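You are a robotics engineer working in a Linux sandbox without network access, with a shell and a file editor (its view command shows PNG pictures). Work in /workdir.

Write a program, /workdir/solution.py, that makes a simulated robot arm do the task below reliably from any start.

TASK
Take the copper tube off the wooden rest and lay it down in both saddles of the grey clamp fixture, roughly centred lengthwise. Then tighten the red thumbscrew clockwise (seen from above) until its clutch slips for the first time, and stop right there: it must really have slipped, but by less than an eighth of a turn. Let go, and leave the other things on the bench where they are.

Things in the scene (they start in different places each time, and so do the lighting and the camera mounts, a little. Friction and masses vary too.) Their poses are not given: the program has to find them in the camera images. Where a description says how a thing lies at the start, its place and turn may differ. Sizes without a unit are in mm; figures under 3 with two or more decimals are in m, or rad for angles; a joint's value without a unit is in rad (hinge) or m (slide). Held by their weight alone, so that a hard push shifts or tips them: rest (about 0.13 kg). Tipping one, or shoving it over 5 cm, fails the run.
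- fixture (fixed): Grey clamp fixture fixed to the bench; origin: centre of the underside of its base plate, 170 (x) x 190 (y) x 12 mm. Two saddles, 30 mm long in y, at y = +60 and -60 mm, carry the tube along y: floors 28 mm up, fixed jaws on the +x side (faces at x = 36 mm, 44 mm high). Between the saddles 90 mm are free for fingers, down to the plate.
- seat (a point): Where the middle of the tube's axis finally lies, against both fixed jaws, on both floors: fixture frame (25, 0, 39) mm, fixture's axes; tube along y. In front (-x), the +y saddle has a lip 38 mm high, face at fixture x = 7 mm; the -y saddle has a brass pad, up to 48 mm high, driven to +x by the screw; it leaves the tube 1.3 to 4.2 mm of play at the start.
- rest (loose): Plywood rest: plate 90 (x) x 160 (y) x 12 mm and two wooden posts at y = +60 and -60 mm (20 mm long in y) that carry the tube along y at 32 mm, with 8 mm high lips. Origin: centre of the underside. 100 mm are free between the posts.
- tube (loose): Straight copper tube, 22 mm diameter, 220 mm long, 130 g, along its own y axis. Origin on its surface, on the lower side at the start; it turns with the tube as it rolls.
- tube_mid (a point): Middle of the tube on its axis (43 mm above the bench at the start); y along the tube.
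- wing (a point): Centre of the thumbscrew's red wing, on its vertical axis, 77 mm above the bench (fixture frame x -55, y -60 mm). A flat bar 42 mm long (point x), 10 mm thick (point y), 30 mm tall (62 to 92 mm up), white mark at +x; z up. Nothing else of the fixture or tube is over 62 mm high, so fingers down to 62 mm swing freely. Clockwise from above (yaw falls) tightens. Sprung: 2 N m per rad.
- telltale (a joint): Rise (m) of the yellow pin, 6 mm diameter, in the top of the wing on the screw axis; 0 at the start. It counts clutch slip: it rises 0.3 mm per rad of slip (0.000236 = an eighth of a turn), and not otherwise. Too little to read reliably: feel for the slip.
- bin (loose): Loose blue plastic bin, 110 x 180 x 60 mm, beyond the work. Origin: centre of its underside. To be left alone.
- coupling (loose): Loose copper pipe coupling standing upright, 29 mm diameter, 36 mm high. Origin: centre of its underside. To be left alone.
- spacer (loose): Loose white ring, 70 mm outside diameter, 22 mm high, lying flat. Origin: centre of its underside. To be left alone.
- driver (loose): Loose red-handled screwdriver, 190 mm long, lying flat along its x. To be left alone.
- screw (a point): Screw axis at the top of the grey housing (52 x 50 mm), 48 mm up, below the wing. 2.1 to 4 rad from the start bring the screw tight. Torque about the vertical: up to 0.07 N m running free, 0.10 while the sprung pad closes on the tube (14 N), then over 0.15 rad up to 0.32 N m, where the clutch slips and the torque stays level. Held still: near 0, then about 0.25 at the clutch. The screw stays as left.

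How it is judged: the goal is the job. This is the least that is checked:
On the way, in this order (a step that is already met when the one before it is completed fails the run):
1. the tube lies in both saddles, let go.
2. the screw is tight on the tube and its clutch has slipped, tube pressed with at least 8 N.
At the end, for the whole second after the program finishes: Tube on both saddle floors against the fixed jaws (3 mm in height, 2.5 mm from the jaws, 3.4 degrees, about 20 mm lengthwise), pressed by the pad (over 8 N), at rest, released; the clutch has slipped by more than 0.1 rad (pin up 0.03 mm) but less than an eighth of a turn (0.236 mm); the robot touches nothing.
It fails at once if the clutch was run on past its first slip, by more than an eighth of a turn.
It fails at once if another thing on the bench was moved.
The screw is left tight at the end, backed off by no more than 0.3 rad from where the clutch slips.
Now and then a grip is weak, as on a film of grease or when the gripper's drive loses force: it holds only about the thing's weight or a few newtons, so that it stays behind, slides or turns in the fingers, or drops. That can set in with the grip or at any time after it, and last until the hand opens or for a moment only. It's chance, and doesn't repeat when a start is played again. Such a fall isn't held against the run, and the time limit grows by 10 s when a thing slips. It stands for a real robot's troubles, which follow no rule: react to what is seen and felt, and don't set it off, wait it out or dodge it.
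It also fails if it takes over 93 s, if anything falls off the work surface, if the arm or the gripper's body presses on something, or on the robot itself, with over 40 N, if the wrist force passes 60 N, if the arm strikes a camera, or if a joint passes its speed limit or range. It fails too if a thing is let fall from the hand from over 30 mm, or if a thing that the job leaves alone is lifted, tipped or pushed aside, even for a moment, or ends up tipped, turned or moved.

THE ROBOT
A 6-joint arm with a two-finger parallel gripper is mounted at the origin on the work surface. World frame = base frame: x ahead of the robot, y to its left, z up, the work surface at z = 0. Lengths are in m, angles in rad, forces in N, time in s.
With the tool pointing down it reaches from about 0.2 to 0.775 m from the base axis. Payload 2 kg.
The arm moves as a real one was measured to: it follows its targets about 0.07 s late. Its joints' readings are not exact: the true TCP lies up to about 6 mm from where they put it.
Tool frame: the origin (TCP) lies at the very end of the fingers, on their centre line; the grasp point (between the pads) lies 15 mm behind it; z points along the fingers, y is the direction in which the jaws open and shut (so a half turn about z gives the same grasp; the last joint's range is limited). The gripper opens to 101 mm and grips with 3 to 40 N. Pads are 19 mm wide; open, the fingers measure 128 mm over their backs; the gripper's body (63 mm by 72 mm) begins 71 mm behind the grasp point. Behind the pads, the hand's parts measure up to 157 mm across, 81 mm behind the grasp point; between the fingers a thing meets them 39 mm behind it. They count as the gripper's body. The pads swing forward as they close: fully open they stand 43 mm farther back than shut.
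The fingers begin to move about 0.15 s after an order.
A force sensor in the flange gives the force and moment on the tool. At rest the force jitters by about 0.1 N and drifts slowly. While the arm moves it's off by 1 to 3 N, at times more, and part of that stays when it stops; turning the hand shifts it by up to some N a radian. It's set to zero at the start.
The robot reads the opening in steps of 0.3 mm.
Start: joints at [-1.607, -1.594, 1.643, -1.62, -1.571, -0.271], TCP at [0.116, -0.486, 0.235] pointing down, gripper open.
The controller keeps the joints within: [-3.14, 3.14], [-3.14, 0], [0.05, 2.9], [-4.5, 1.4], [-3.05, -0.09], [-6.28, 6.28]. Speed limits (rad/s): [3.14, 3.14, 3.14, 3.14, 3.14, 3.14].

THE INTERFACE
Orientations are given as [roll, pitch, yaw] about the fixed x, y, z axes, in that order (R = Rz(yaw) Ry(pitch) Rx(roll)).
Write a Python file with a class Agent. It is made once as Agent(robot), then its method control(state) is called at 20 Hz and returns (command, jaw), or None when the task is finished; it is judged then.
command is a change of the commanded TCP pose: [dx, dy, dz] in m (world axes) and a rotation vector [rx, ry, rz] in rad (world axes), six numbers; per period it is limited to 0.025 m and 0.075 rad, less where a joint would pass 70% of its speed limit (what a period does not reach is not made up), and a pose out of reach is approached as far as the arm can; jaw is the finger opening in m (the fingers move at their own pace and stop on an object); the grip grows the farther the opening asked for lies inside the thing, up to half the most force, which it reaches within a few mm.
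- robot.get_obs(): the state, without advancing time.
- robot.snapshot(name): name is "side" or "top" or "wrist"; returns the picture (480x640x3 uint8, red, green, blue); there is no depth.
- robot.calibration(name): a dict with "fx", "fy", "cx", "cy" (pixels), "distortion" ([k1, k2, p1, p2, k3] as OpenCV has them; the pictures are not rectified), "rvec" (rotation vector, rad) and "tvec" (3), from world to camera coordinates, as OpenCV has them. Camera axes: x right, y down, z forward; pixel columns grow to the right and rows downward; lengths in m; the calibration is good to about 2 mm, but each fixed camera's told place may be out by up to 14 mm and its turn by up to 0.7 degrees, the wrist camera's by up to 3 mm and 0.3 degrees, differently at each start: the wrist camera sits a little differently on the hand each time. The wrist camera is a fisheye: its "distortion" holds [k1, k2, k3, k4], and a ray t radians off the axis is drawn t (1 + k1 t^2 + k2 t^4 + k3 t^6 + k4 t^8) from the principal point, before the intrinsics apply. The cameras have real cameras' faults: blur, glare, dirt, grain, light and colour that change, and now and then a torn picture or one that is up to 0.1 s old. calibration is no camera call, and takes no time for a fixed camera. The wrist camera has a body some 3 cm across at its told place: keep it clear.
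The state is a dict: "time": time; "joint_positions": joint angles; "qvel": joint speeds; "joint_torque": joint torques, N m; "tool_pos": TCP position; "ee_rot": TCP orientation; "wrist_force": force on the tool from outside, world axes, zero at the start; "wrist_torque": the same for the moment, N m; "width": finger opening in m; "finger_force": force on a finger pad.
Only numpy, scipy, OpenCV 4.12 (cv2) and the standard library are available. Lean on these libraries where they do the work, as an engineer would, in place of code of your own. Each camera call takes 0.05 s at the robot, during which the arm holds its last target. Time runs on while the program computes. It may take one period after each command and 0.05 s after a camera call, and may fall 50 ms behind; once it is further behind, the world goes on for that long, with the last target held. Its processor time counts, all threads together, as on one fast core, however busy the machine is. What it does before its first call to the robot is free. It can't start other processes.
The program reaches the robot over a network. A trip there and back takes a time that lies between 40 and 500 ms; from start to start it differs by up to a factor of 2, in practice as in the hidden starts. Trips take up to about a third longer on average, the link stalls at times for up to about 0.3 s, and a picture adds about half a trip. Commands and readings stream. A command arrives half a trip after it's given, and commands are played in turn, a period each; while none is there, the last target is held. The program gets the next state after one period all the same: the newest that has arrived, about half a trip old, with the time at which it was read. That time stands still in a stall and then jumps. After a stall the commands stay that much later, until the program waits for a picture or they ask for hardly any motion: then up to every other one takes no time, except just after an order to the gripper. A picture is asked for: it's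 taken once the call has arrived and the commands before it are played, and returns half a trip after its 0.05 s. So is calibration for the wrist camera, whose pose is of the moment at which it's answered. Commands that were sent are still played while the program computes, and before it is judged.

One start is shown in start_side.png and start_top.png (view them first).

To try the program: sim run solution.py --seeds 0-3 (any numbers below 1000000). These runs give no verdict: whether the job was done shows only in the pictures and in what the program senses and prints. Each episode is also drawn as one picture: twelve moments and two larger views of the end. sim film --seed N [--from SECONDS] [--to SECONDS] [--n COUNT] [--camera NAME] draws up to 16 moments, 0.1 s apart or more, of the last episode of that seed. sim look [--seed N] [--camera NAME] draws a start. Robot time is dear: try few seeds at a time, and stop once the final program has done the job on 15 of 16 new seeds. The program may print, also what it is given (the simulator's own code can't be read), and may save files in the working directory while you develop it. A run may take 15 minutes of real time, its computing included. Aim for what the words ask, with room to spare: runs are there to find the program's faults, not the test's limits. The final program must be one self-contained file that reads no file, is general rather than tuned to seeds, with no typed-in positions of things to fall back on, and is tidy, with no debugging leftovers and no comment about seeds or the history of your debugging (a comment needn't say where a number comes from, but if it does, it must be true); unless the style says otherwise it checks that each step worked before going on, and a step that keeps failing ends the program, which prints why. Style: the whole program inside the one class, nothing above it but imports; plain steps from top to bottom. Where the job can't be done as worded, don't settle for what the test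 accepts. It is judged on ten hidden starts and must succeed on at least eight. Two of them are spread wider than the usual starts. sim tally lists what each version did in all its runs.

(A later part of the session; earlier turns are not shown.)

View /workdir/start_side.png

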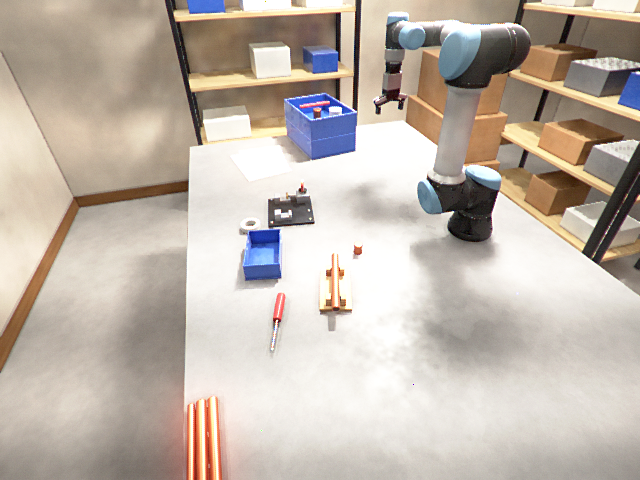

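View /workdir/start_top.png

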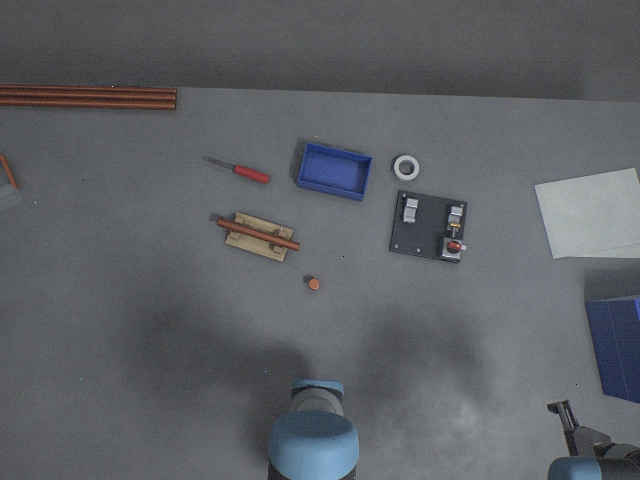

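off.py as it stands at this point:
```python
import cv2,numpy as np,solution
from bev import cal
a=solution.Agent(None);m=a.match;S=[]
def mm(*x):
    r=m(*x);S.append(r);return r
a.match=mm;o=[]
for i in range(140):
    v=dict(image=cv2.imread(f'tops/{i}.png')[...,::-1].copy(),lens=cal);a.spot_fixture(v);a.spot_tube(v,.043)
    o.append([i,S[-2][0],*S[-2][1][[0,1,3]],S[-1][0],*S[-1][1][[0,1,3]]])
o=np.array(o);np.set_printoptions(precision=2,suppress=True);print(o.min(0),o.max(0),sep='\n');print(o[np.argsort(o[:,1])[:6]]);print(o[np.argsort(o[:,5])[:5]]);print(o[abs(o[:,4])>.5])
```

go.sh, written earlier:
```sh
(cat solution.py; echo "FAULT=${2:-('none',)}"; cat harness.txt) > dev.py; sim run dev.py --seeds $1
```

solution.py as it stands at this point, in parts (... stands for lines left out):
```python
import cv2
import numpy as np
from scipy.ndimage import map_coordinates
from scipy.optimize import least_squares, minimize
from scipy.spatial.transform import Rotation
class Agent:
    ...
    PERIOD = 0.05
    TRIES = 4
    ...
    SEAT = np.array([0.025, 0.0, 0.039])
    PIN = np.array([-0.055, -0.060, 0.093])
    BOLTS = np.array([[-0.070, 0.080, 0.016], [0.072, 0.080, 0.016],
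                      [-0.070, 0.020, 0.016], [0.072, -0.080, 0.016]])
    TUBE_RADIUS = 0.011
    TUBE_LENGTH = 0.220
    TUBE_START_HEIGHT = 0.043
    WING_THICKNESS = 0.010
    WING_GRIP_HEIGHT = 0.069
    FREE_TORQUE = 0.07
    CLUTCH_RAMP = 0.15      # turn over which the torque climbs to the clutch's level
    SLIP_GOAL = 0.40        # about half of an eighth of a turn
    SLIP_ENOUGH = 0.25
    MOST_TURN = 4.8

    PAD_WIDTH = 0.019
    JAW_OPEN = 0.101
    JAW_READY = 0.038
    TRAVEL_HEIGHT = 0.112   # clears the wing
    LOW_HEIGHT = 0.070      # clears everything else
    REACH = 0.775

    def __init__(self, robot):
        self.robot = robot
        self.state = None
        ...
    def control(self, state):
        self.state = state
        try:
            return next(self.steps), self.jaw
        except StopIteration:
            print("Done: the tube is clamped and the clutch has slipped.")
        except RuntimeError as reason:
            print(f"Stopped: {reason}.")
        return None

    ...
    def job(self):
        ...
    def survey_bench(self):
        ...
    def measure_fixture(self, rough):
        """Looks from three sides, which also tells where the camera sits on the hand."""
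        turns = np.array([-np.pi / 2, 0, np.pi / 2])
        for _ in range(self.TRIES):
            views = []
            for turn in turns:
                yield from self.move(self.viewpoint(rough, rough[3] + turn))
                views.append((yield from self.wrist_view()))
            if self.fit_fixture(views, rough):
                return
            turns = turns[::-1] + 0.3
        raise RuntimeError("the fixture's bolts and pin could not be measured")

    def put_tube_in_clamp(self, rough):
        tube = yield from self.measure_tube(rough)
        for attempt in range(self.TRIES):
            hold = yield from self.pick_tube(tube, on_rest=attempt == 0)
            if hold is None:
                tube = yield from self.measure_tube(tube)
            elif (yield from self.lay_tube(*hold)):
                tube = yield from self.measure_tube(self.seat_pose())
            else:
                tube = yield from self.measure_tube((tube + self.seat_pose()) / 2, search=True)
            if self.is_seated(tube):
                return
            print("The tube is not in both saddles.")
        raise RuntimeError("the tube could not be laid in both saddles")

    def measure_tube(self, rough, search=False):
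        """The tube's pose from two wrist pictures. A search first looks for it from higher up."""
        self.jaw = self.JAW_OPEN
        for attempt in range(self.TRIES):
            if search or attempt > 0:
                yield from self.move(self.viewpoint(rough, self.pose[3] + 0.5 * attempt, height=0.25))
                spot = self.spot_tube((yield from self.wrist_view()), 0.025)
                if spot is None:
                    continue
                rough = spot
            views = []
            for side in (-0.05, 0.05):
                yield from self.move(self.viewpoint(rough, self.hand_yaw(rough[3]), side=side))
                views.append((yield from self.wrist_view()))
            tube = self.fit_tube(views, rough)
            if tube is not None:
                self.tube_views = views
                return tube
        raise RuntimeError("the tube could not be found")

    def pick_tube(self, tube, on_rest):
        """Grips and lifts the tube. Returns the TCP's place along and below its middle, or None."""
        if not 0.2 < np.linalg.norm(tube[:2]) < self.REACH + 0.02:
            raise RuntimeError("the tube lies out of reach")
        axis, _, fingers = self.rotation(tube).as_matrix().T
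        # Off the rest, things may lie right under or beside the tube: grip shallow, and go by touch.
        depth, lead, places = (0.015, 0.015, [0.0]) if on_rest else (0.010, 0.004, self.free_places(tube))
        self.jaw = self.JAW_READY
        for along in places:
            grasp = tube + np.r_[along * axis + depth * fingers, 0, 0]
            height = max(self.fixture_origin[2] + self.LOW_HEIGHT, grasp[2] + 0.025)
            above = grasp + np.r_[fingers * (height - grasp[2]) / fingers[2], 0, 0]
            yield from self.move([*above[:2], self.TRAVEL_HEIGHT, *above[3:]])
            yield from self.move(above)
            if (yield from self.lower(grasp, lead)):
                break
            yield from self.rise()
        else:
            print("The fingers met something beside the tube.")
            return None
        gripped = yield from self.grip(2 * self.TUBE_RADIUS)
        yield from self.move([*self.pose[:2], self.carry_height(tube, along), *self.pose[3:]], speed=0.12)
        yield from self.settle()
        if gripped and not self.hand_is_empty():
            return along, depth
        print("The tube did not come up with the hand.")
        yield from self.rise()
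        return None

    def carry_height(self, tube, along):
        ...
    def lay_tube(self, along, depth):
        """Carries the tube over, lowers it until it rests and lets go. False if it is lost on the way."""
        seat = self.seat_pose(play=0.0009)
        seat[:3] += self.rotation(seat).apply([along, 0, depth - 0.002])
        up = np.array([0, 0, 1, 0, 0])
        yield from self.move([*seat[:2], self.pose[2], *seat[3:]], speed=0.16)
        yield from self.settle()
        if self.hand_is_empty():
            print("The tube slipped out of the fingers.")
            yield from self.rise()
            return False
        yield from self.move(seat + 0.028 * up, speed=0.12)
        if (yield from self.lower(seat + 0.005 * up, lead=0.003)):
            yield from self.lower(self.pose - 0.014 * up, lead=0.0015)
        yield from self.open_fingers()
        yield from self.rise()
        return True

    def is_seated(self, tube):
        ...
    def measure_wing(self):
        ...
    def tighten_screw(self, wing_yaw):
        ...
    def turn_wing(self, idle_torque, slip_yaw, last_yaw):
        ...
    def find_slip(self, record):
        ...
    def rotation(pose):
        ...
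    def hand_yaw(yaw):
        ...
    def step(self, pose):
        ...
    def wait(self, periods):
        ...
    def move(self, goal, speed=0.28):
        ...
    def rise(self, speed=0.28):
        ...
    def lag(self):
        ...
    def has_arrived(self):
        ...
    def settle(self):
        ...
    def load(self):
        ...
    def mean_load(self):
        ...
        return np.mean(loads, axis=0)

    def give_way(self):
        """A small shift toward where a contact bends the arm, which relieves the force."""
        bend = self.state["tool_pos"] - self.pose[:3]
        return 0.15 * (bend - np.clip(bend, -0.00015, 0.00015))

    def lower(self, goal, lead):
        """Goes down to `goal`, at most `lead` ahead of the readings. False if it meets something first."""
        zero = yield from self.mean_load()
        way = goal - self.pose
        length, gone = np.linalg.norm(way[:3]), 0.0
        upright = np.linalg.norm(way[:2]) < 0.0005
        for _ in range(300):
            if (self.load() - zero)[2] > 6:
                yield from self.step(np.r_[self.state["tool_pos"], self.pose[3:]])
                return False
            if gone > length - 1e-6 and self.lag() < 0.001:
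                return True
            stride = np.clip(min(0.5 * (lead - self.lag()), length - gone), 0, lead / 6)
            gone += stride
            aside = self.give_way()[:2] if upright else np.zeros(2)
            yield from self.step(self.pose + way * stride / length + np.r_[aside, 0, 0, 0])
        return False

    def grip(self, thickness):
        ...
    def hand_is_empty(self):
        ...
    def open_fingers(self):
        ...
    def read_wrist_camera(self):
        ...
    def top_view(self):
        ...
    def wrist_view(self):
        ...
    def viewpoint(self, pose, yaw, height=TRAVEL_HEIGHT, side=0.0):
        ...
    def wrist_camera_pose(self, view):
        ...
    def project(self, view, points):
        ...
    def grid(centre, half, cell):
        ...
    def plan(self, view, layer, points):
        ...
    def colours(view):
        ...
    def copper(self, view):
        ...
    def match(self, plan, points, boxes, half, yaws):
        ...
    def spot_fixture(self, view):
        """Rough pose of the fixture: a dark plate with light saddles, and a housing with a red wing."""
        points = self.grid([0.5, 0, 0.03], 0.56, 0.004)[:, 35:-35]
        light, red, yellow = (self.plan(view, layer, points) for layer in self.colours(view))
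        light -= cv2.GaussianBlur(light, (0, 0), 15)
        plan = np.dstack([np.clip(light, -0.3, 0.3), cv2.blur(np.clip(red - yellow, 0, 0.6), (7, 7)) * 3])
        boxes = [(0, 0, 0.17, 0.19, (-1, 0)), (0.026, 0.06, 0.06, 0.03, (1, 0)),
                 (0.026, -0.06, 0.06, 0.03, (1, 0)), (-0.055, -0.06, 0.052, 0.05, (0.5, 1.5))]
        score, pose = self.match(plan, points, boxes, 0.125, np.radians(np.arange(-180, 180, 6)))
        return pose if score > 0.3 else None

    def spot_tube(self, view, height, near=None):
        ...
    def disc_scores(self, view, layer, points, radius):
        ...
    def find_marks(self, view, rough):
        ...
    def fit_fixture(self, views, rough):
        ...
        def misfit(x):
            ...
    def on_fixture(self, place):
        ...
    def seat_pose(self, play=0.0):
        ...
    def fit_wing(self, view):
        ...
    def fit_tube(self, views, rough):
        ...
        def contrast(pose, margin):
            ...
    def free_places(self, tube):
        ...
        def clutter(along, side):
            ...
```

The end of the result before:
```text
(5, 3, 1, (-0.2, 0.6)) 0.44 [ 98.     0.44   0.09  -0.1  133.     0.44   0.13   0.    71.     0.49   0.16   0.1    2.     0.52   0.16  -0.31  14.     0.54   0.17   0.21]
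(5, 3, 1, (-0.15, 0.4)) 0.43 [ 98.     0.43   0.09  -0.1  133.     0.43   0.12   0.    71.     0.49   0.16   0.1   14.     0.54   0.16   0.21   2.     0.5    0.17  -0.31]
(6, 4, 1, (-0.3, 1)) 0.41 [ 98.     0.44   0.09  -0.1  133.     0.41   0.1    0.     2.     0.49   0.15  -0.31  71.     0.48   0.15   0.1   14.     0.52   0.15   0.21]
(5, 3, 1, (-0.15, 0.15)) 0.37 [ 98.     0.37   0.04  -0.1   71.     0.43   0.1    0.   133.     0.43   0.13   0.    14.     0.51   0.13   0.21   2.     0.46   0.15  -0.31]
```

```bash
cd /workdir; python3 - <<'E'
s=open('solution.py').read()
def rep(a,b):
    global s
    assert a in s,a
    s=s.replace(a,b)
a=s.index('        light -= cv2.GaussianBlur(light'); b=s.index('        score, pose = self.match(plan, points, boxes, 0.125, np.radians(np.arange(-180')
s=s[:a]+'''        shade = np.clip(light - cv2.GaussianBlur(light, (0, 0), 15), -0.2, 0.6)
        redness = cv2.blur(np.clip(red - np.abs(yellow), 0, 0.4), (7, 7))
        edges = cv2.blur(np.minimum(np.hypot(*np.gradient(light)), 0.1), (3, 3))
        plan = np.dstack([shade, 3 * redness, 5 * edges])
        boxes = [(0, 0, 0.182, 0.202, (0, 0, 1)), (0, 0, 0.162, 0.182, (-1, 0, 0)),
                 (0.026, 0.06, 0.066, 0.036, (1, 0, 1)), (0.026, -0.06, 0.066, 0.036, (1, 0, 1)),
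                 (-0.055, -0.06, 0.052, 0.05, (0.5, 1.5, 1))]
'''+s[b:]
rep('''        turns = np.array([-np.pi / 2, 0, np.pi / 2])
        for _ in range(self.TRIES):
            views = []
            for turn in turns:
                yield from self.move(self.viewpoint(rough, rough[3] + turn))
                views.append((yield from self.wrist_view()))
            if self.fit_fixture(views, rough):
                return
            turns = turns[::-1] + 0.3
''','''        for attempt in range(self.TRIES):
            views = []
            for turn in (-np.pi / 2, 0, np.pi / 2):
                yield from self.move(self.viewpoint(rough, rough[3] + turn + 0.2 * attempt))
                views.append((yield from self.wrist_view()))
            if self.fit_fixture(views, rough):
                return
            print("The fixture's marks do not fit: looking for it from higher up.")
            self.mount_error = np.zeros(6)
            yield from self.move(self.viewpoint(rough, 0.0, height=self.SEARCH_HEIGHT))
            spot = self.spot_fixture((yield from self.wrist_view()))
            rough = rough if spot is None else spot
''')
rep("0.5 * attempt, height=0.25)","0.5 * attempt, self.SEARCH_HEIGHT)")
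rep("0.0, height=self.SEARCH_HEIGHT","0.0, self.SEARCH_HEIGHT")
rep("    TRAVEL_HEIGHT = 0.112 ","    SEARCH_HEIGHT = 0.27\n    TRAVEL_HEIGHT = 0.112 ")
rep("def lower(self, goal, lead):","def lower(self, goal, lead, touch=6.0):")
rep("[2] > 6:","[2] > touch:")
rep("lead=0.0015)","lead=0.0015, touch=3.0)")
rep('''            if self.is_seated(tube):
                return
''','''            if self.is_seated(tube):
                print("The tube lies in both saddles.")
                return
''')
rep('''                yield from self.rise()
                return
''','''                yield from self.rise()
                print(f"Screw tight after {grasp[3] - slip_yaw:.2f} rad; the clutch slipped {slip_yaw - wing_yaw:.2f} rad.")
                return
''')
rep('''print("Done: the tube is clamped and the clutch has slipped.")''','''print("Done.")''')
open('solution.py','w').write(s)
h=open('harness.txt').read()
h=h.replace("def _wrap","""    def survey_bench(s):
        f,t=super().survey_bench()
        if FAULT[0]=='wrong': f=np.array([.5,-.04,.03,-.94,0])
        return f,t
def _wrap""")
open('harness.txt','w').write(h)
E
python3 off.py; sh go.sh 98 "('wrong',)"; cat solution.py
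```

```text
[ 0.    0.44  0.38 -0.32 -0.31  0.69  0.4  -0.34  0.73]
[139.     0.72   0.66   0.36   0.31   0.92   0.68   0.38   2.3 ]
[[ 98.     0.44   0.4   -0.29  -0.1    0.81   0.46   0.24   1.36]
 [133.     0.44   0.6    0.22   0.     0.85   0.57  -0.1    1.62]
 [105.     0.48   0.56   0.27   0.     0.85   0.48  -0.17   1.73]
 [ 71.     0.49   0.43   0.27   0.1    0.87   0.54  -0.22   1.47]
 [ 85.     0.51   0.63  -0.2    0.     0.88   0.55   0.31   1.68]
 [  2.     0.52   0.6    0.24  -0.31   0.81   0.46  -0.06   1.52]]
[[ 13.     0.68   0.5   -0.26  -0.1    0.69   0.58   0.28   1.36]
 [125.     0.58   0.64   0.2   -0.21   0.72   0.58  -0.12   2.04]
 [ 90.     0.63   0.4    0.33  -0.1    0.73   0.46  -0.09   2.3 ]
 [119.     0.69   0.6    0.1   -0.21   0.73   0.45  -0.32   1.2 ]
 [ 36.     0.57   0.62   0.33  -0.1    0.76   0.54  -0.1    1.73]]
[]
seed 98: stopped at 8.37 s: the program stopped with an error, or used up its computing time (8.37 s, 0.64 s of it while the program computed)
  peaks (forces smoothed over 0.04 s; joint_speed as a share of its limit): {'wrist_N': 1.6, 'joint_speed': 0.56}
  printed:
    Traceback (most recent call last):
      File "/workdir/dev.py", line 645, in control
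        r=super().control(st)
      File "/workdir/dev.py", line 58, in control
        return next(self.steps), self.jaw
               ~~~~^^^^^^^^^^^^
      File "/workdir/dev.py", line 71, in job
        yield from self.measure_fixture(fixture)
      File "/workdir/dev.py", line 92, in measure_fixture
        if self.fit_fixture(views, rough):
           ~~~~~~~~~~~~~~~~^^^^^^^^^^^^^^
      File "/workdir/dev.py", line 680, in g
        t=len(s.log);r=f(s,*a,**k);note(s,a,r,t);return r
                                   ~~~~^^^^^^^^^
      File "/workdir/dev.py", line 670, in note
        if n=='fit_fixture': x=(s.fixture_origin,s.fixture_turn.as_rotvec(),s.mount_error)
                                                 ^^^^^^^^^^^^^^^^^^^^^^^^
    AttributeError: 'NoneType' object has no attribute 'as_rotvec'
seed 98 drawn, picture: /workdir/pics/film_28_98.png
1 run
import cv2
import numpy as np
from scipy.ndimage import map_coordinates
from scipy.optimize import least_squares, minimize
from scipy.spatial.transform import Rotation


class Agent:
    """Lays the copper tube in the clamp, then tightens the thumbscrew until it slips.

    The steps are generators that yield one command per control period.
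    A pose is [x, y, z, yaw, pitch]. The tube's pose is that of its middle, with
    the tube along the pose's x axis, as the tool's x axis is when it holds it.
    """

    PERIOD = 0.05
    TRIES = 4

    # Places in the fixture's frame.
    SEAT = np.array([0.025, 0.0, 0.039])
    PIN = np.array([-0.055, -0.060, 0.093])
    BOLTS = np.array([[-0.070, 0.080, 0.016], [0.072, 0.080, 0.016],
                      [-0.070, 0.020, 0.016], [0.072, -0.080, 0.016]])

    TUBE_RADIUS = 0.011
    TUBE_LENGTH = 0.220
    TUBE_START_HEIGHT = 0.043
    WING_THICKNESS = 0.010
    WING_GRIP_HEIGHT = 0.069

    FREE_TORQUE = 0.07
    CLUTCH_RAMP = 0.15      # turn over which the torque climbs to the clutch's level
    SLIP_GOAL = 0.40        # about half of an eighth of a turn
    SLIP_ENOUGH = 0.25
    MOST_TURN = 4.8

    PAD_WIDTH = 0.019
    JAW_OPEN = 0.101
    JAW_READY = 0.038
    SEARCH_HEIGHT = 0.27
    TRAVEL_HEIGHT = 0.112   # clears the wing
    LOW_HEIGHT = 0.070      # clears everything else
    REACH = 0.775

    def __init__(self, robot):
        self.robot = robot
        self.state = None
        self.pose = None
        self.jaw = self.JAW_OPEN
        self.lens = self.mount_place = self.mount_turn = self.mount_error = None
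        self.fixture_origin = self.fixture_turn = self.fixture_yaw = None
        self.tube_views = []
        self.steps = self.job()

    def control(self, state):
        self.state = state
        try:
            return next(self.steps), self.jaw
        except StopIteration:
            print("Done.")
        except RuntimeError as reason:
            print(f"Stopped: {reason}.")
        return None

    # ------------------------------------------------------------------ the job

    def job(self):
        self.pose = np.r_[self.state["tool_pos"], self.state["ee_rot"][2], 0.0]
        self.read_wrist_camera()
        fixture, tube = self.survey_bench()
        yield from self.measure_fixture(fixture)
        yield from self.put_tube_in_clamp(tube)
        wing_yaw = yield from self.measure_wing()
        yield from self.tighten_screw(wing_yaw)

    def survey_bench(self):
        """Rough poses of the fixture and the tube, from the top camera."""
        for _ in range(self.TRIES):
            view = self.top_view()
            fixture, tube = self.spot_fixture(view), self.spot_tube(view, self.TUBE_START_HEIGHT)
            if fixture is not None and tube is not None:
                return fixture, tube
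        raise RuntimeError("the top camera does not show both the fixture and the tube")

    def measure_fixture(self, rough):
        """Looks from three sides, which also tells where the camera sits on the hand."""
        for attempt in range(self.TRIES):
            views = []
            for turn in (-np.pi / 2, 0, np.pi / 2):
                yield from self.move(self.viewpoint(rough, rough[3] + turn + 0.2 * attempt))
                views.append((yield from self.wrist_view()))
            if self.fit_fixture(views, rough):
                return
            print("The fixture's marks do not fit: looking for it from higher up.")
            self.mount_error = np.zeros(6)
            yield from self.move(self.viewpoint(rough, 0.0, self.SEARCH_HEIGHT))
            spot = self.spot_fixture((yield from self.wrist_view()))
            rough = rough if spot is None else spot
        raise RuntimeError("the fixture's bolts and pin could not be measured")

    def put_tube_in_clamp(self, rough):
        tube = yield from self.measure_tube(rough)
        for attempt in range(self.TRIES):
            hold = yield from self.pick_tube(tube, on_rest=attempt == 0)
            if hold is None:
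                tube = yield from self.measure_tube(tube)
            elif (yield from self.lay_tube(*hold)):
                tube = yield from self.measure_tube(self.seat_pose())
            else:
                tube = yield from self.measure_tube((tube + self.seat_pose()) / 2, search=True)
            if self.is_seated(tube):
                print("The tube lies in both saddles.")
                return
            print("The tube is not in both saddles.")
        raise RuntimeError("the tube could not be laid in both saddles")

    def measure_tube(self, rough, search=False):
        """The tube's pose from two wrist pictures. A search first looks for it from higher up."""
        self.jaw = self.JAW_OPEN
        for attempt in range(self.TRIES):
            if search or attempt > 0:
                yield from self.move(self.viewpoint(rough, self.pose[3] + 0.5 * attempt, self.SEARCH_HEIGHT))
                spot = self.spot_tube((yield from self.wrist_view()), 0.025)
                if spot is None:
                    continue
                rough = spot
            views = []
            for side in (-0.05, 0.05):
                yield from self.move(self.viewpoint(rough, self.hand_yaw(rough[3]), side=side))
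                views.append((yield from self.wrist_view()))
            tube = self.fit_tube(views, rough)
            if tube is not None:
                self.tube_views = views
                return tube
        raise RuntimeError("the tube could not be found")

    def pick_tube(self, tube, on_rest):
        """Grips and lifts the tube. Returns the TCP's place along and below its middle, or None."""
        if not 0.2 < np.linalg.norm(tube[:2]) < self.REACH + 0.02:
            raise RuntimeError("the tube lies out of reach")
        axis, _, fingers = self.rotation(tube).as_matrix().T
        # Off the rest, things may lie right under or beside the tube: grip shallow, and go by touch.
        depth, lead, places = (0.015, 0.015, [0.0]) if on_rest else (0.010, 0.004, self.free_places(tube))
        self.jaw = self.JAW_READY
        for along in places:
            grasp = tube + np.r_[along * axis + depth * fingers, 0, 0]
            height = max(self.fixture_origin[2] + self.LOW_HEIGHT, grasp[2] + 0.025)
            above = grasp + np.r_[fingers * (height - grasp[2]) / fingers[2], 0, 0]
            yield from self.move([*above[:2], self.TRAVEL_HEIGHT, *above[3:]])
            yield from self.move(above)
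            if (yield from self.lower(grasp, lead)):
                break
            yield from self.rise()
        else:
            print("The fingers met something beside the tube.")
            return None
        gripped = yield from self.grip(2 * self.TUBE_RADIUS)
        yield from self.move([*self.pose[:2], self.carry_height(tube, along), *self.pose[3:]], speed=0.12)
        yield from self.settle()
        if gripped and not self.hand_is_empty():
            return along, depth
        print("The tube did not come up with the hand.")
        yield from self.rise()
        return None

    def carry_height(self, tube, along):
        """Low, so that a tube that slips does not fall far, unless it could touch the wing or hang down."""
        for pose in np.linspace(tube, self.seat_pose(), 30):
            x, y, _ = self.rotation(pose).inv().apply(self.on_fixture(self.PIN) - pose[:3])
            if abs(x) < 0.16 and abs(y) < 0.06:
                return self.TRAVEL_HEIGHT
        level = abs(tube[4]) < 0.04 and along == 0 and tube[2] < 0.05
        return self.fixture_origin[2] + self.LOW_HEIGHT if level else self.TRAVEL_HEIGHT

    def lay_tube(self, along, depth):
        """Carries the tube over, lowers it until it rests and lets go. False if it is lost on the way."""
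        seat = self.seat_pose(play=0.0009)
        seat[:3] += self.rotation(seat).apply([along, 0, depth - 0.002])
        up = np.array([0, 0, 1, 0, 0])
        yield from self.move([*seat[:2], self.pose[2], *seat[3:]], speed=0.16)
        yield from self.settle()
        if self.hand_is_empty():
            print("The tube slipped out of the fingers.")
            yield from self.rise()
            return False
        yield from self.move(seat + 0.028 * up, speed=0.12)
        if (yield from self.lower(seat + 0.005 * up, lead=0.003)):
            yield from self.lower(self.pose - 0.014 * up, lead=0.0015, touch=3.0)
        yield from self.open_fingers()
        yield from self.rise()
        return True

    def is_seated(self, tube):
        points = tube[:3] + np.outer([-0.06, 0, 0.06], self.rotation(tube).apply([1, 0, 0]))
        x, y, z = (self.fixture_turn.inv().apply(points - self.fixture_origin) - self.SEAT).T
        return -0.009 < x.min() and x.max() < 0.003 and abs(y[1]) < 0.012 and np.abs(z).max() < 0.0045

    def measure_wing(self):
        """The wing's direction, from a picture taken straight above it."""
        for attempt in range(self.TRIES):
            pose = np.r_[0, 0, self.TRAVEL_HEIGHT, self.pose[3] - 0.4 * attempt, 0]
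            pose[:2] = (self.on_fixture(self.PIN) - self.rotation(pose).apply(self.mount_place))[:2]
            yield from self.move(pose)
            yaw = self.fit_wing((yield from self.wrist_view()))
            if yaw is not None:
                return yaw
        raise RuntimeError("the wing's direction could not be seen")

    def tighten_screw(self, wing_yaw):
        grasp = np.r_[self.on_fixture([*self.PIN[:2], self.WING_GRIP_HEIGHT]), self.hand_yaw(wing_yaw), 0]
        self.jaw = self.JAW_READY
        yield from self.move([*grasp[:2], self.TRAVEL_HEIGHT, *grasp[3:]])
        if not (yield from self.lower(grasp, lead=0.015)):
            yield from self.rise()
            raise RuntimeError("the fingers met something on the way down to the wing")

        slip_yaw = None
        for _ in range(self.TRIES):
            idle_torque = (yield from self.mean_load())[5]
            if not (yield from self.grip(self.WING_THICKNESS)):
                continue
            slip_yaw, wing_yaw = yield from self.turn_wing(idle_torque, slip_yaw, grasp[3] - self.MOST_TURN)
            yield from self.open_fingers()
            if slip_yaw is not None and slip_yaw - wing_yaw > self.SLIP_ENOUGH:
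                yield from self.rise()
                print(f"Screw tight after {grasp[3] - slip_yaw:.2f} rad; the clutch slipped {slip_yaw - wing_yaw:.2f} rad.")
                return
            if wing_yaw < grasp[3] - self.MOST_TURN + 0.05:
                break
            print("The grip on the wing gave way.")
            # Meet the wing where it has sprung back to, so that closing on it cannot run the clutch on.
            yield from self.move([*self.pose[:3], wing_yaw + self.CLUTCH_RAMP, 0])
        yield from self.rise()
        raise RuntimeError("the clutch was not felt to slip")

    def turn_wing(self, idle_torque, slip_yaw, last_yaw):
        """Turns clockwise until the clutch has slipped by SLIP_GOAL, or until the grip gives way.

        Returns the yaw at which the slip began (None if it has not) and the yaw the wing reached.
        """
        start, width = self.pose[3], self.state["width"]
        record = [(start + back, idle_torque + self.FREE_TORQUE) for back in np.linspace(0.3, 0.02, 8)]
        known, firm, read_at = slip_yaw is not None, True, None
        for _ in range(600):
            ahead = (self.state["ee_rot"][2] - self.pose[3] + np.pi) % (2 * np.pi) - np.pi
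            yaw = self.pose[3] + ahead
            pried = max(self.state["width"] - width, 0)
            holding = pried < 0.0008 and self.state["finger_force"] > 8
            firm = firm and holding
            if holding and not known and self.state["time"] != read_at and self.state["qvel"][5] > 0.1:
                read_at = self.state["time"]
                record.append((yaw, self.state["wrist_torque"][2]))
                slip_yaw = self.find_slip(record)

            # The commands never run so far ahead of the readings that they could pass the goal unseen.
            goal = last_yaw if slip_yaw is None else slip_yaw - self.SLIP_GOAL
            stride = np.clip(min(self.pose[3] - goal, 0.15 * (0.36 - ahead)), 0, 0.035) if firm else 0.0
            if stride < 1e-6 and abs(ahead) < 0.015:
                return slip_yaw, yaw + np.arcsin(min(pried / self.PAD_WIDTH, 1))
            yield from self.step(self.pose + np.r_[self.give_way(), -stride, 0])
        raise RuntimeError("the hand does not turn")

    def find_slip(self, record):
        """The yaw at which the torque has climbed the clutch's ramp and gone level, or None.

        The sensor's zero drifts as the hand turns, so the ramp is fitted on top of a gentle slope.
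        """
        yaw, torque = np.array([sample for sample in record if sample[0] < record[-1][0] + 1.0]).T
        turn = yaw[-1] - yaw
        fits = []
        for top in np.arange(turn[0] + 0.25, 0.1, 0.01):
< truncated lines 309-397 >
            gone += stride
            aside = self.give_way()[:2] if upright else np.zeros(2)
            yield from self.step(self.pose + way * stride / length + np.r_[aside, 0, 0, 0])
        return False

    def grip(self, thickness):
        """Closes the fingers, afresh if the grip is weak. True if they hold firmly; else left open."""
        for _ in range(2):
            self.jaw = 0.0
            firm = 0
            for _ in range(40):
                yield from self.wait(1)
                fits = abs(self.state["width"] - thickness) < 0.003
                firm = firm + 1 if fits and self.state["finger_force"] > 10 else 0
                if firm == 4:
                    return True
                if self.state["width"] < thickness - 0.005:
                    break
            yield from self.open_fingers()
        return False

    def hand_is_empty(self):
        return self.state["width"] < 0.008

    def open_fingers(self):
        self.jaw = self.JAW_READY
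        for _ in range(50):
            yield from self.wait(1)
            if self.state["width"] > self.JAW_READY - 0.003:
                return
        raise RuntimeError("the gripper does not open")

    # ------------------------------------------------------------------- cameras

    def read_wrist_camera(self):
        """Keeps the wrist camera's lens, and its told place on the hand."""
        self.lens = self.robot.calibration("wrist")
        to_world = Rotation.from_rotvec(self.lens["rvec"]).inv()
        to_tool = Rotation.from_euler("xyz", self.state["ee_rot"]).inv()
        self.mount_place = to_tool.apply(-to_world.apply(self.lens["tvec"]) - self.state["tool_pos"])
        self.mount_turn = to_tool * to_world
        self.mount_error = np.zeros(6)

    def top_view(self):
        return {"image": self.robot.snapshot("top"), "lens": self.robot.calibration("top")}

    def wrist_view(self):
        """A wrist picture taken at rest, with the hand's pose."""
        for _ in range(self.TRIES):
            yield from self.wait(7)
            image = self.robot.snapshot("wrist")
            self.state = self.robot.get_obs()
            if self.has_arrived():
                return {"image": image, "lens": self.lens, "tool_pos": np.array(self.state["tool_pos"]),
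                        "tool_turn": Rotation.from_euler("xyz", self.state["ee_rot"])}
            yield from self.settle()
        raise RuntimeError("the arm does not come to rest")

    def viewpoint(self, pose, yaw, height=TRAVEL_HEIGHT, side=0.0):
        """A hand pose from which the wrist camera sees the thing at `pose` clear of the fingers."""
        place = pose[:2] * min(1, (self.REACH - abs(side)) / np.linalg.norm(pose[:2]))
        return np.r_[place + Rotation.from_euler("z", yaw).apply([-0.05, side, 0])[:2], height, yaw, 0]

    def wrist_camera_pose(self, view):
        place = view["tool_pos"] + view["tool_turn"].apply(self.mount_place + self.mount_error[:3])
        return place, view["tool_turn"] * self.mount_turn * Rotation.from_rotvec(self.mount_error[3:])

    def project(self, view, points):
        """Pixels at which world points appear in a view."""
        lens = view["lens"]
        matrix = np.array([[lens["fx"], 0, lens["cx"]], [0, lens["fy"], lens["cy"]], [0, 0, 1]])
        flat = np.ascontiguousarray(points, dtype=float).reshape(1, -1, 3)
        if "tool_pos" in view:
            place, turn = self.wrist_camera_pose(view)
            model, rvec, tvec = cv2.fisheye, turn.inv().as_rotvec(), -turn.inv().apply(place)
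        else:
            model, rvec, tvec = cv2, np.asarray(lens["rvec"]), np.asarray(lens["tvec"])
        pixels = model.projectPoints(flat, rvec, tvec, matrix, np.asarray(lens["distortion"]))[0]
        return pixels.reshape(*np.shape(points)[:-1], 2)

    @staticmethod
    def grid(centre, half, cell):
        """A level square of world points around `centre`; x runs along the rows."""
        steps = np.arange(-round(half / cell), round(half / cell) + 1) * cell
        x, y = np.meshgrid(steps, steps)
        return np.dstack([x, y, 0 * x]) + centre

    def plan(self, view, layer, points):
        """A layer of the view's picture, resampled on a grid of world points."""
        pixels = self.project(view, points).astype(np.float32)
        return cv2.remap(layer, pixels, None, cv2.INTER_CUBIC, borderMode=cv2.BORDER_REPLICATE)

    @staticmethod
    def colours(view):
        """Layers of a picture: log brightness, red over green, green over blue; the bench is neutral."""
        logs = np.log(cv2.GaussianBlur(view["image"].astype(np.float32), (0, 0), 0.8) + 8)
        logs -= np.median(logs[60:280:4, 100:540:4], axis=(0, 1))
        return logs.max(axis=2), logs[..., 0] - logs[..., 1], logs[..., 1] - logs[..., 2]

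    def copper(self, view):
        _, red, yellow = self.colours(view)
        layer = np.clip(np.minimum(red - 0.5 * np.maximum(yellow - red, 0), 3 * yellow), 0, 0.45)
        return cv2.morphologyEx(layer, cv2.MORPH_CLOSE, np.ones((3, 3)))

    # ------------------------------------------------------------- finding things

    def match(self, plan, points, boxes, half, yaws):
        """Best score and pose in a plan for a pattern of boxes (x, y, size x, size y, value)."""
        cell = points[0, 1, 0] - points[0, 0, 0]
        window = self.grid(np.zeros(3), half, cell)
        best = (-1.0, None)
        for yaw in yaws:
            local = window @ Rotation.from_euler("z", yaw).as_matrix()
            pattern = np.zeros(window.shape[:2] + plan.shape[2:], np.float32)
            for x, y, size_x, size_y, value in boxes:
                pattern[(abs(local[..., 0] - x) < size_x / 2) & (abs(local[..., 1] - y) < size_y / 2)] = value
            _, score, _, (u, v) = cv2.minMaxLoc(cv2.matchTemplate(plan, pattern, cv2.TM_CCOEFF_NORMED))
            if score > best[0]:
                best = (score, np.r_[points[v + len(window) // 2, u + len(window) // 2], yaw, 0])
        return best

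    def spot_fixture(self, view):
        """Rough pose of the fixture: a dark plate with light saddles, and a housing with a red wing."""
        points = self.grid([0.5, 0, 0.03], 0.56, 0.004)[:, 35:-35]
        light, red, yellow = (self.plan(view, layer, points) for layer in self.colours(view))
        shade = np.clip(light - cv2.GaussianBlur(light, (0, 0), 15), -0.2, 0.6)
        redness = cv2.blur(np.clip(red - np.abs(yellow), 0, 0.4), (7, 7))
        edges = cv2.blur(np.minimum(np.hypot(*np.gradient(light)), 0.1), (3, 3))
        plan = np.dstack([shade, 3 * redness, 5 * edges])
        boxes = [(0, 0, 0.182, 0.202, (0, 0, 1)), (0, 0, 0.162, 0.182, (-1, 0, 0)),
                 (0.026, 0.06, 0.066, 0.036, (1, 0, 1)), (0.026, -0.06, 0.066, 0.036, (1, 0, 1)),
                 (-0.055, -0.06, 0.052, 0.05, (0.5, 1.5, 1))]
        score, pose = self.match(plan, points, boxes, 0.125, np.radians(np.arange(-180, 180, 6)))
        return pose if score > 0.3 else None

    def spot_tube(self, view, height, near=None):
        """Rough pose of the tube: a copper bar of its size, on the bench or close to `near`."""
        if near is None:
            points = self.grid([0.5, 0, height], 0.6, 0.004)[:, 45:-45]
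        else:
            points = self.grid([*near[:2], height], 0.2, 0.004)
        plan = self.plan(view, self.copper(view), points)
        # A floor of grain keeps the correlation from making much of faint streaks on the bare bench.
        plan += np.random.default_rng(0).normal(0, 0.02, plan.shape).astype(np.float32)
        boxes = [(0, 0, self.TUBE_LENGTH, 2 * self.TUBE_RADIUS, 1)]
        score, pose = self.match(plan, points, boxes, 0.125, np.radians(np.arange(0, 180, 3)))
        return pose if score > 0.45 else None

    def disc_scores(self, view, layer, points, radius):
        """How much a layer looks like a bright disc around each point of a grid."""
        cell = points[0, 1, 0] - points[0, 0, 0]
        distance = np.linalg.norm(self.grid(np.zeros(3), 1.5 * radius, cell), axis=2)
        disc = np.clip((radius - distance) / 0.001 + 0.5, 0, 1).astype(np.float32)
        plan = cv2.copyMakeBorder(self.plan(view, layer, points), *[len(disc) // 2] * 4, cv2.BORDER_REPLICATE)
        return cv2.matchTemplate(plan, disc, cv2.TM_CCOEFF_NORMED)

    def find_marks(self, view, rough):
        """The bolt heads and the pin that a view shows: (place on the fixture, pixel) each."""
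        image = view["image"].astype(np.float32)
        grey, yellow = image.mean(axis=2), image[..., 1] - image[..., 2]
        marks = [(bolt, grey, 0.005) for bolt in self.BOLTS] + [(self.PIN, yellow, 0.003)]

        # The shift and turn at which all the marks together fit best.
        scores = [cv2.dilate(self.disc_scores(view, layer, self.grid([*rough[:2], place[2]], 0.16, 0.001), radius),
                             np.ones((5, 5))) for place, layer, radius in marks[-2:]]
        best = (-np.inf, None, None)
        for yaw in rough[3] + np.radians(np.arange(-14, 15)):
            arms = Rotation.from_euler("z", yaw).apply([place for place, _, _ in marks])
            corners = np.round(arms[:, :2] * 1000).astype(int) + 120
            total = sum(scores[k == 4][v:v + 81, u:u + 81] for k, (u, v) in enumerate(corners))
            _, score, _, shift = cv2.minMaxLoc(cv2.blur(total, (3, 3)))
            if score > best[0]:
                best = (score, arms, np.r_[rough[:2] + (np.array(shift) - 40) / 1000, 0])

        # Each mark's own centre.
        found = []
        for arm, (place, layer, radius) in zip(best[1], marks):
            points = self.grid(best[2] + arm, 0.013, 0.0002)
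            _, score, _, (u, v) = cv2.minMaxLoc(self.disc_scores(view, layer, points, radius)[40:-40, 40:-40])
            if score > 0.6:
                found.append((place, self.project(view, points[v + 40, u + 40])))
        return found

    def fit_fixture(self, views, rough):
        """Fits the fixture's pose and the camera mount's error to the marks. True if they agree."""
        found = [self.find_marks(view, rough) for view in views]
        if min(map(len, found)) < 2 or sum(map(len, found)) < 9:
            return False
        spread = np.array([0.005] * 2 + [0.002] * 3 + [0.003] * 3)

        def misfit(x):
            self.fixture_origin, self.fixture_turn = x[:3], Rotation.from_euler("xyz", x[[4, 5, 3]])
            self.fixture_yaw, self.mount_error = x[3], x[6:]
            errors = [self.project(view, self.on_fixture([place for place, _ in marks]))
                      - [pixel for _, pixel in marks] for view, marks in zip(views, found)]
            return np.r_[np.concatenate(errors).ravel(), 0.2 * x[4:] / spread]

        fit = least_squares(misfit, np.r_[rough[:2], 0, rough[3], np.zeros(8)], x_scale=0.001)
        fit = least_squares(misfit, fit.x, x_scale=0.001, loss="cauchy", f_scale=0.4)
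        errors = np.linalg.norm(misfit(fit.x)[:-len(spread)].reshape(-1, 2), axis=1)
        return np.sum(errors < 0.8) >= max(9, 0.75 * len(errors)) and abs(fit.x[2]) < 0.015

    def on_fixture(self, place):
        return self.fixture_origin + self.fixture_turn.apply(place)

    def seat_pose(self, play=0.0):
        return np.r_[self.on_fixture(self.SEAT - [play, 0, 0]), self.fixture_yaw + np.pi / 2, 0]

    def fit_wing(self, view):
        """The direction of the red bar in the plane of the wing's top, or None."""
        centre = self.on_fixture(self.PIN)
        points = self.grid(centre, 0.024, 0.0005)
        _, red, yellow = self.colours(view)
        plan = self.plan(view, red - np.maximum(yellow, 0), points)
        arms = (points - centre)[plan > max(0.5 * np.percentile(plan, 97), 0.08)][:, :2]
        spreads, axes = np.linalg.eigh(arms.T @ arms)
        if len(arms) < 400 or spreads[1] < 4 * spreads[0]:
            return None
        return np.arctan2(axes[1, 1], axes[0, 1])

    def fit_tube(self, views, rough):
        """The pose at which the tube's outline best parts copper from the rest, or None."""
        spots = [self.spot_tube(view, rough[2], near=rough) for view in views]
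        if any(spot is None for spot in spots):
            return None
        layers = [cv2.GaussianBlur(self.copper(view), (0, 0), 1.0) for view in views]
        eyes = [self.wrist_camera_pose(view)[0] for view in views]
        stations = np.linspace(-0.1, 0.1, 41)[:, None]
        half, scale = self.TUBE_LENGTH / 2, np.array([0.001] * 3 + [0.01] * 2)

        def contrast(pose, margin):
            axis, total = self.rotation(pose).apply([1, 0, 0]), 0.0
            for view, layer, eye in zip(views, layers, eyes):
                across = np.cross(axis, pose[:3] - eye)
                across /= np.linalg.norm(across)
                outline = []
                for grow in (-margin, margin):
                    sides = [pose[:3] + stations * axis + s * (self.TUBE_RADIUS + grow) * across for s in (-1, 1)]
                    ends = [pose[:3] + s * (half + 0.004 + 1.5 * grow) * axis + stations[::5] * 0.06 * across
                            for s in (-1, 1)]
                    outline.append(np.vstack(sides + ends))
                pixels = self.project(view, np.array(outline))
                inside, outside = map_coordinates(layer, [pixels[..., 1], pixels[..., 0]], order=1)
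                total += np.mean(inside - outside) / len(views)
            return total

        pose = np.r_[(spots[0][:3] + spots[1][:3]) / 2, self.hand_yaw(spots[0][3]), 0]
        for margin in (0.005, 0.002):
            start = pose / scale
            simplex = np.vstack([start, start + np.diag([1, 1, 3, 0.5, 3]) * margin * 1000])
            fit = minimize(lambda x: -contrast(x * scale, margin), start, method="Nelder-Mead",
                           options={"initial_simplex": simplex, "xatol": 0.15, "fatol": 1e-3, "maxfev": 250})
            pose = fit.x * scale
        lying = self.fixture_origin[2] + self.TUBE_RADIUS
        if pose[2] < lying + 0.002:
            pose[2], pose[4] = lying, 0.0
        return pose if -fit.fun > 0.08 else None

    def free_places(self, tube):
        """Places along the tube that the saddles leave free, those with bare ground beside them first."""
        layers = [self.colours(view) for view in self.tube_views]
        footprint = self.grid([0, 0, self.TUBE_RADIUS], 0.012, 0.002).reshape(-1, 3)

        def clutter(along, side):
            points = tube[:3] + self.rotation(tube).apply(footprint + [along, side, 0])
            costs = []
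            for view, colours in zip(self.tube_views, layers):
                light, red, yellow = (self.plan(view, layer, points[None]) for layer in colours)
                costs.append(np.std(light) + np.mean(np.abs(red) + np.abs(yellow)))
            return min(costs)

        return sorted([0.0, 0.028, -0.028, 0.092, -0.092],
                      key=lambda along: max(clutter(along, -0.027), clutter(along, 0.027)) + 3 * abs(along))[:3]
```

```bash
cd /workdir; python3 - <<'E'
s=open('solution.py').read()
def rep(a,b):
    global s
    assert a in s,a
    s=s.replace(a,b)
a=s.index('            firm = 0\n'); b=s.index('    def hand_is_empty')
s=s[:a]+'''            met_at = np.inf
            for _ in range(50):
                yield from self.wait(1)
                if self.state["width"] < thickness + 0.003:
                    met_at = min(met_at, self.state["time"])
                if self.state["time"] > met_at + 0.25:
                    break
            if abs(self.state["width"] - thickness) < 0.003 and self.state["finger_force"] > 10:
                return True
            print("The grip is not firm.")
            yield from self.open_fingers()
        return False

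'''+s[b:]
rep('''print(f"Screw tight after {grasp[3] - slip_yaw:.2f} rad; the clutch slipped {slip_yaw - wing_yaw:.2f} rad.")''','''print(f"Tight after {grasp[3] - slip_yaw:.2f} rad; the clutch slipped {slip_yaw - wing_yaw:.2f} rad.")''')
rep("        return np.sum(errors < 0.8)","        return np.sum(errors < 0.8)")
open('solution.py','w').write(s)
E
sed -i "s/if n=='fit_fixture': x=/if n=='fit_fixture' and r: x=/; s/getattr(s,'fixture_origin',\[0,0\])/(s.fixture_origin if s.fixture_origin is not None else [0,0])/" harness.txt; awk 'length>120' solution.py; sh go.sh 98 "('wrong',)"; sh go.sh 133
```

```text
seed 98: ran (49.87 s, 1.85 s of it while the program computed)
  peaks (forces smoothed over 0.04 s; joint_speed as a share of its limit): {'wrist_N': 16.79, 'joint_speed': 0.56}
  printed:
      8.3 fit_fixture False 
    The fixture's marks do not fit: looking for it from higher up.
     17.2 fit_fixture True (array([ 0.4092, -0.3141, -0.0016]), array([ 0.0042,  0.0037, -0.1033]), array([ 0.0002,  0.0028, -0.    , -0.002 ,  0.0016,  0.0005]))
     21.1 fit_tube [ 0.4478  0.2152  0.0416  1.4061 -0.0012] 
     23.8 lower True (array([0.4477, 0.2152, 0.027 ]), 0.037961, 0.0)
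     24.5 grip True (array([0.4479, 0.2152, 0.0267]), 0.021054, 18.0)
     24.5 carry_height 0.06843348027292562 
     25.1 pick_tube (0.0, 0.015) 
     31.6 lower True (array([ 0.4333, -0.3166,  0.0302]), 0.021054, 17.7)
     33.5 lower False (array([ 0.4335, -0.3168,  0.0226]), 0.021054, 18.5)
     34.5 lay_tube True 
     36.5 fit_tube [ 0.4332 -0.3167  0.0375  1.4669 -0.002 ] 
     36.5 is_seated True (array([-0.001 , -0.    ,  0.0002]), np.float64(-0.0005443095737833747))
    The tube lies in both saddles.
     38.0 fit_wing 2.3048902110897327 
     40.4 lower True (array([ 0.3485, -0.3683,  0.0677]), 0.037961, 0.0)
     41.3 grip True (array([ 0.3489, -0.3681,  0.0676]), 0.009251, 18.8)
     47.6 turn_wing (np.float64(-1.1508278420880471), np.float64(-1.5458876106340198)) (np.float64(-1.5508278420880472), 0.009251)
    Tight after 3.46 rad; the clutch slipped 0.40 rad.
     48.5 tighten_screw None 
    Done.
    log 0.409_-0.314
seed 98 drawn, picture: /workdir/pics/film_29_98.png
1 run
seed 133: ran (39.2 s, 1.17 s of it while the program computed)
  peaks (forces smoothed over 0.04 s; joint_speed as a share of its limit): {'wrist_N': 14.48, 'joint_speed': 0.47}
  printed:
      9.2 fit_fixture True (array([ 0.6266,  0.2337, -0.0026]), array([-0.0008,  0.0075,  0.0626]), array([-0.0013,  0.0017,  0.    , -0.0035,  0.0001, -0.0001]))
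     12.2 fit_tube [ 0.595  -0.098   0.0412  1.6563  0.0011] 
     14.7 lower True (array([ 0.5949, -0.098 ,  0.0261]), 0.037961, 0.0)
     15.3 grip True (array([ 0.5952, -0.098 ,  0.0264]), 0.021054, 18.4)
     15.3 carry_height 0.112 
     16.3 pick_tube (0.0, 0.015) 
     22.5 lower True (array([0.6508, 0.2352, 0.0288]), 0.020735, 18.0)
     24.2 lower False (array([0.6509, 0.2352, 0.0222]), 0.021054, 18.4)
     25.2 lay_tube True 
     27.3 fit_tube [0.6506 0.2356 0.0364 1.6305 0.0046] 
     27.3 is_seated True (array([-0.0012,  0.0004,  0.0002]), np.float64(-0.0028623160848635365))
    The tube lies in both saddles.
     28.7 fit_wing 2.127549442878615 
     30.8 lower True (array([0.5759, 0.1704, 0.0673]), 0.037961, 0.0)
     31.8 grip True (array([0.576 , 0.1699, 0.0671]), 0.009251, 16.9)
     37.0 turn_wing (np.float64(-0.9659635757433497), np.float64(-1.3633665581478454)) (np.float64(-1.371791734924225), 0.009251)
    Tight after 3.09 rad; the clutch slipped 0.40 rad.
     37.8 tighten_screw None 
    Done.
    log 0.627_0.234
seed 133 drawn, picture: /workdir/pics/film_30_133.png
1 run
```

```bash
cd /workdir; sim run solution.py --seeds 5000-5007 | grep -v "printed:"; sim run solution.py --seeds 5008-5015 | grep -v "printed:"
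```

```text
seed 5000: ran (39.28 s, 1.17 s of it while the program computed)
  peaks (forces smoothed over 0.04 s; joint_speed as a share of its limit): {'wrist_N': 17.15, 'joint_speed': 0.48}
    The tube lies in both saddles.
    Tight after 2.77 rad; the clutch slipped 0.40 rad.
    Done.
seed 5001: ran (66.25 s, 1.82 s of it while the program computed)
  peaks (forces smoothed over 0.04 s; joint_speed as a share of its limit): {'wrist_N': 13.65, 'joint_speed': 0.48}
    The tube is not in both saddles.
    The tube is not in both saddles.
    The tube lies in both saddles.
    Tight after 2.61 rad; the clutch slipped 0.40 rad.
    Done.
seed 5002: ran (39.73 s, 1.12 s of it while the program computed)
  peaks (forces smoothed over 0.04 s; joint_speed as a share of its limit): {'wrist_N': 20.65, 'joint_speed': 0.49}
    The tube lies in both saddles.
    Tight after 3.89 rad; the clutch slipped 0.39 rad.
    Done.
seed 5003: ran (38.71 s, 1.26 s of it while the program computed)
  peaks (forces smoothed over 0.04 s; joint_speed as a share of its limit): {'wrist_N': 17.35, 'joint_speed': 0.51}
    The tube lies in both saddles.
    Tight after 3.48 rad; the clutch slipped 0.40 rad.
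    Done.
seed 5004: ran (39.05 s, 1.17 s of it while the program computed)
  peaks (forces smoothed over 0.04 s; joint_speed as a share of its limit): {'wrist_N': 10.6, 'joint_speed': 0.48}
    The tube lies in both saddles.
    Tight after 3.69 rad; the clutch slipped 0.39 rad.
    Done.
seed 5005: ran (37.38 s, 1.4 s of it while the program computed)
  peaks (forces smoothed over 0.04 s; joint_speed as a share of its limit): {'wrist_N': 18.6, 'joint_speed': 0.51}
    The tube lies in both saddles.
    Tight after 3.00 rad; the clutch slipped 0.39 rad.
    Done.
seed 5006: ran (40.58 s, 1.25 s of it while the program computed)
  peaks (forces smoothed over 0.04 s; joint_speed as a share of its limit): {'wrist_N': 16.02, 'joint_speed': 0.51}
    The tube lies in both saddles.
    Tight after 3.84 rad; the clutch slipped 0.40 rad.
    Done.
seed 5007: ran (39.35 s, 1.21 s of it while the program computed)
  peaks (forces smoothed over 0.04 s; joint_speed as a share of its limit): {'wrist_N': 9.37, 'joint_speed': 0.48}
    The tube lies in both saddles.
    Tight after 3.80 rad; the clutch slipped 0.40 rad.
    Done.
seed 5000 drawn, picture: /workdir/pics/film_38_5000.png
seed 5001 drawn, picture: /workdir/pics/film_38_5001.png
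seed 5002 drawn, picture: /workdir/pics/film_38_5002.png
seed 5003 drawn, picture: /workdir/pics/film_38_5003.png
seed 5004 drawn, picture: /workdir/pics/film_38_5004.png
seed 5005 drawn, picture: /workdir/pics/film_38_5005.png
seed 5006 drawn, picture: /workdir/pics/film_38_5006.png
seed 5007 drawn, picture: /workdir/pics/film_38_5007.png
8 run
seed 5008: ran (41.49 s, 1.37 s of it while the program computed)
  peaks (forces smoothed over 0.04 s; joint_speed as a share of its limit): {'wrist_N': 11.03, 'joint_speed': 0.47}
    The tube lies in both saddles.
    Tight after 3.78 rad; the clutch slipped 0.40 rad.
    Done.
seed 5009: ran (36.93 s, 1.23 s of it while the program computed)
  peaks (forces smoothed over 0.04 s; joint_speed as a share of its limit): {'wrist_N': 14.46, 'joint_speed': 0.48}
    The tube lies in both saddles.
    Tight after 3.62 rad; the clutch slipped 0.40 rad.
    Done.
seed 5010: ran (38.66 s, 1.16 s of it while the program computed)
  peaks (forces smoothed over 0.04 s; joint_speed as a share of its limit): {'wrist_N': 12.65, 'joint_speed': 0.48}
    The tube lies in both saddles.
    Tight after 3.80 rad; the clutch slipped 0.39 rad.
    Done.
seed 5011: ran (38.84 s, 1.2 s of it while the program computed)
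  peaks (forces smoothed over 0.04 s; joint_speed as a share of its limit): {'wrist_N': 18.29, 'joint_speed': 0.51}
    The tube lies in both saddles.
    Tight after 2.79 rad; the clutch slipped 0.39 rad.
    Done.
seed 5012: ran (41.28 s, 1.32 s of it while the program computed)
  peaks (forces smoothed over 0.04 s; joint_speed as a share of its limit): {'wrist_N': 16.87, 'joint_speed': 0.5}
    The tube lies in both saddles.
    Tight after 3.98 rad; the clutch slipped 0.40 rad.
    Done.
seed 5013: ran (37.27 s, 1.24 s of it while the program computed)
  peaks (forces smoothed over 0.04 s; joint_speed as a share of its limit): {'wrist_N': 16.43, 'joint_speed': 0.47}
    The tube lies in both saddles.
    Tight after 3.21 rad; the clutch slipped 0.39 rad.
    Done.
seed 5014: ran (38.94 s, 1.35 s of it while the program computed)
  peaks (forces smoothed over 0.04 s; joint_speed as a share of its limit): {'wrist_N': 16.03, 'joint_speed': 0.48}
    The tube lies in both saddles.
    Tight after 3.36 rad; the clutch slipped 0.39 rad.
    Done.
seed 5015: ran (55.26 s, 1.48 s of it while the program computed)
  peaks (forces smoothed over 0.04 s; joint_speed as a share of its limit): {'wrist_N': 10.82, 'joint_speed': 0.48}
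    The tube is not in both saddles.
    The tube lies in both saddles.
    Tight after 3.59 rad; the clutch slipped 0.39 rad.
    Done.
seed 5008 drawn, picture: /workdir/pics/film_46_5008.png
seed 5009 drawn, picture: /workdir/pics/film_46_5009.png
seed 5010 drawn, picture: /workdir/pics/film_46_5010.png
seed 5011 drawn, picture: /workdir/pics/film_46_5011.png
seed 5012 drawn, picture: /workdir/pics/film_46_5012.png
seed 5013 drawn, picture: /workdir/pics/film_46_5013.png
seed 5014 drawn, picture: /workdir/pics/film_46_5014.png
seed 5015 drawn, picture: /workdir/pics/film_46_5015.png
8 run
```

```bash
cd /workdir; sim film --seed 5001 --from 22 --to 30 --n 12 --camera wrist; sh go.sh 5001 | grep -E "seed|fit_|is_seat|lower F|log";  sh go.sh 5015 | grep -E "seed|fit_|is_seat|lower F|log"
```

```text
picture: /workdir/pics/part_1_5001.png
seed 5001: ran (51.49 s, 1.55 s of it while the program computed)
      8.1 fit_fixture True (array([ 0.6494, -0.1718, -0.005 ]), array([0.0031, 0.0049, 0.0668]), array([ 0.0013,  0.0002, -0.    , -0.0006, -0.0009, -0.0005]))
     11.3 fit_tube [0.6007 0.2485 0.0371 1.6083 0.0032] 
     22.9 lower False (array([ 0.6737, -0.1703,  0.0182]), 0.021054, 18.6)
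     25.9 fit_tube [ 0.6757 -0.1688  0.0329  1.669   0.0317] 
     25.9 is_seated False (array([ 0.0013,  0.0013, -0.001 ]), np.float64(0.031425997726623134))
     37.3 lower False (array([ 0.6738, -0.1703,  0.0229]), 0.021054, 18.3)
     40.2 fit_tube [ 0.6696 -0.1709  0.0354  1.5778  0.0306] 
     40.2 is_seated True (array([-0.005 , -0.0003,  0.0015]), np.float64(-0.05981670361952829))
     41.6 fit_wing 1.643459756284717 
    log 0.649_-0.172
seed 5001 drawn, picture: /workdir/pics/film_47_5001.png
seed 5015: ran (38.67 s, 1.27 s of it while the program computed)
      8.1 fit_fixture True (array([ 0.631 , -0.2451, -0.0012]), array([ 0.0034,  0.0045, -0.0291]), array([ 0.0001,  0.0011,  0.    , -0.0003, -0.0014, -0.0008]))
     11.1 fit_tube [ 0.4341  0.0649  0.0424  1.3146 -0.0028] 
     22.4 lower False (array([ 0.6554, -0.246 ,  0.0258]), 0.020416, 22.5)
     25.5 fit_tube [ 0.6561 -0.2458  0.0347  1.5433 -0.022 ] 
     25.5 is_seated True (array([-0.0001,  0.0001, -0.003 ]), np.float64(0.0016101893385933597))
     26.8 fit_wing 2.5287048621517663 
    log 0.631_-0.245
seed 5015 drawn, picture: /workdir/pics/film_48_5015.png
```

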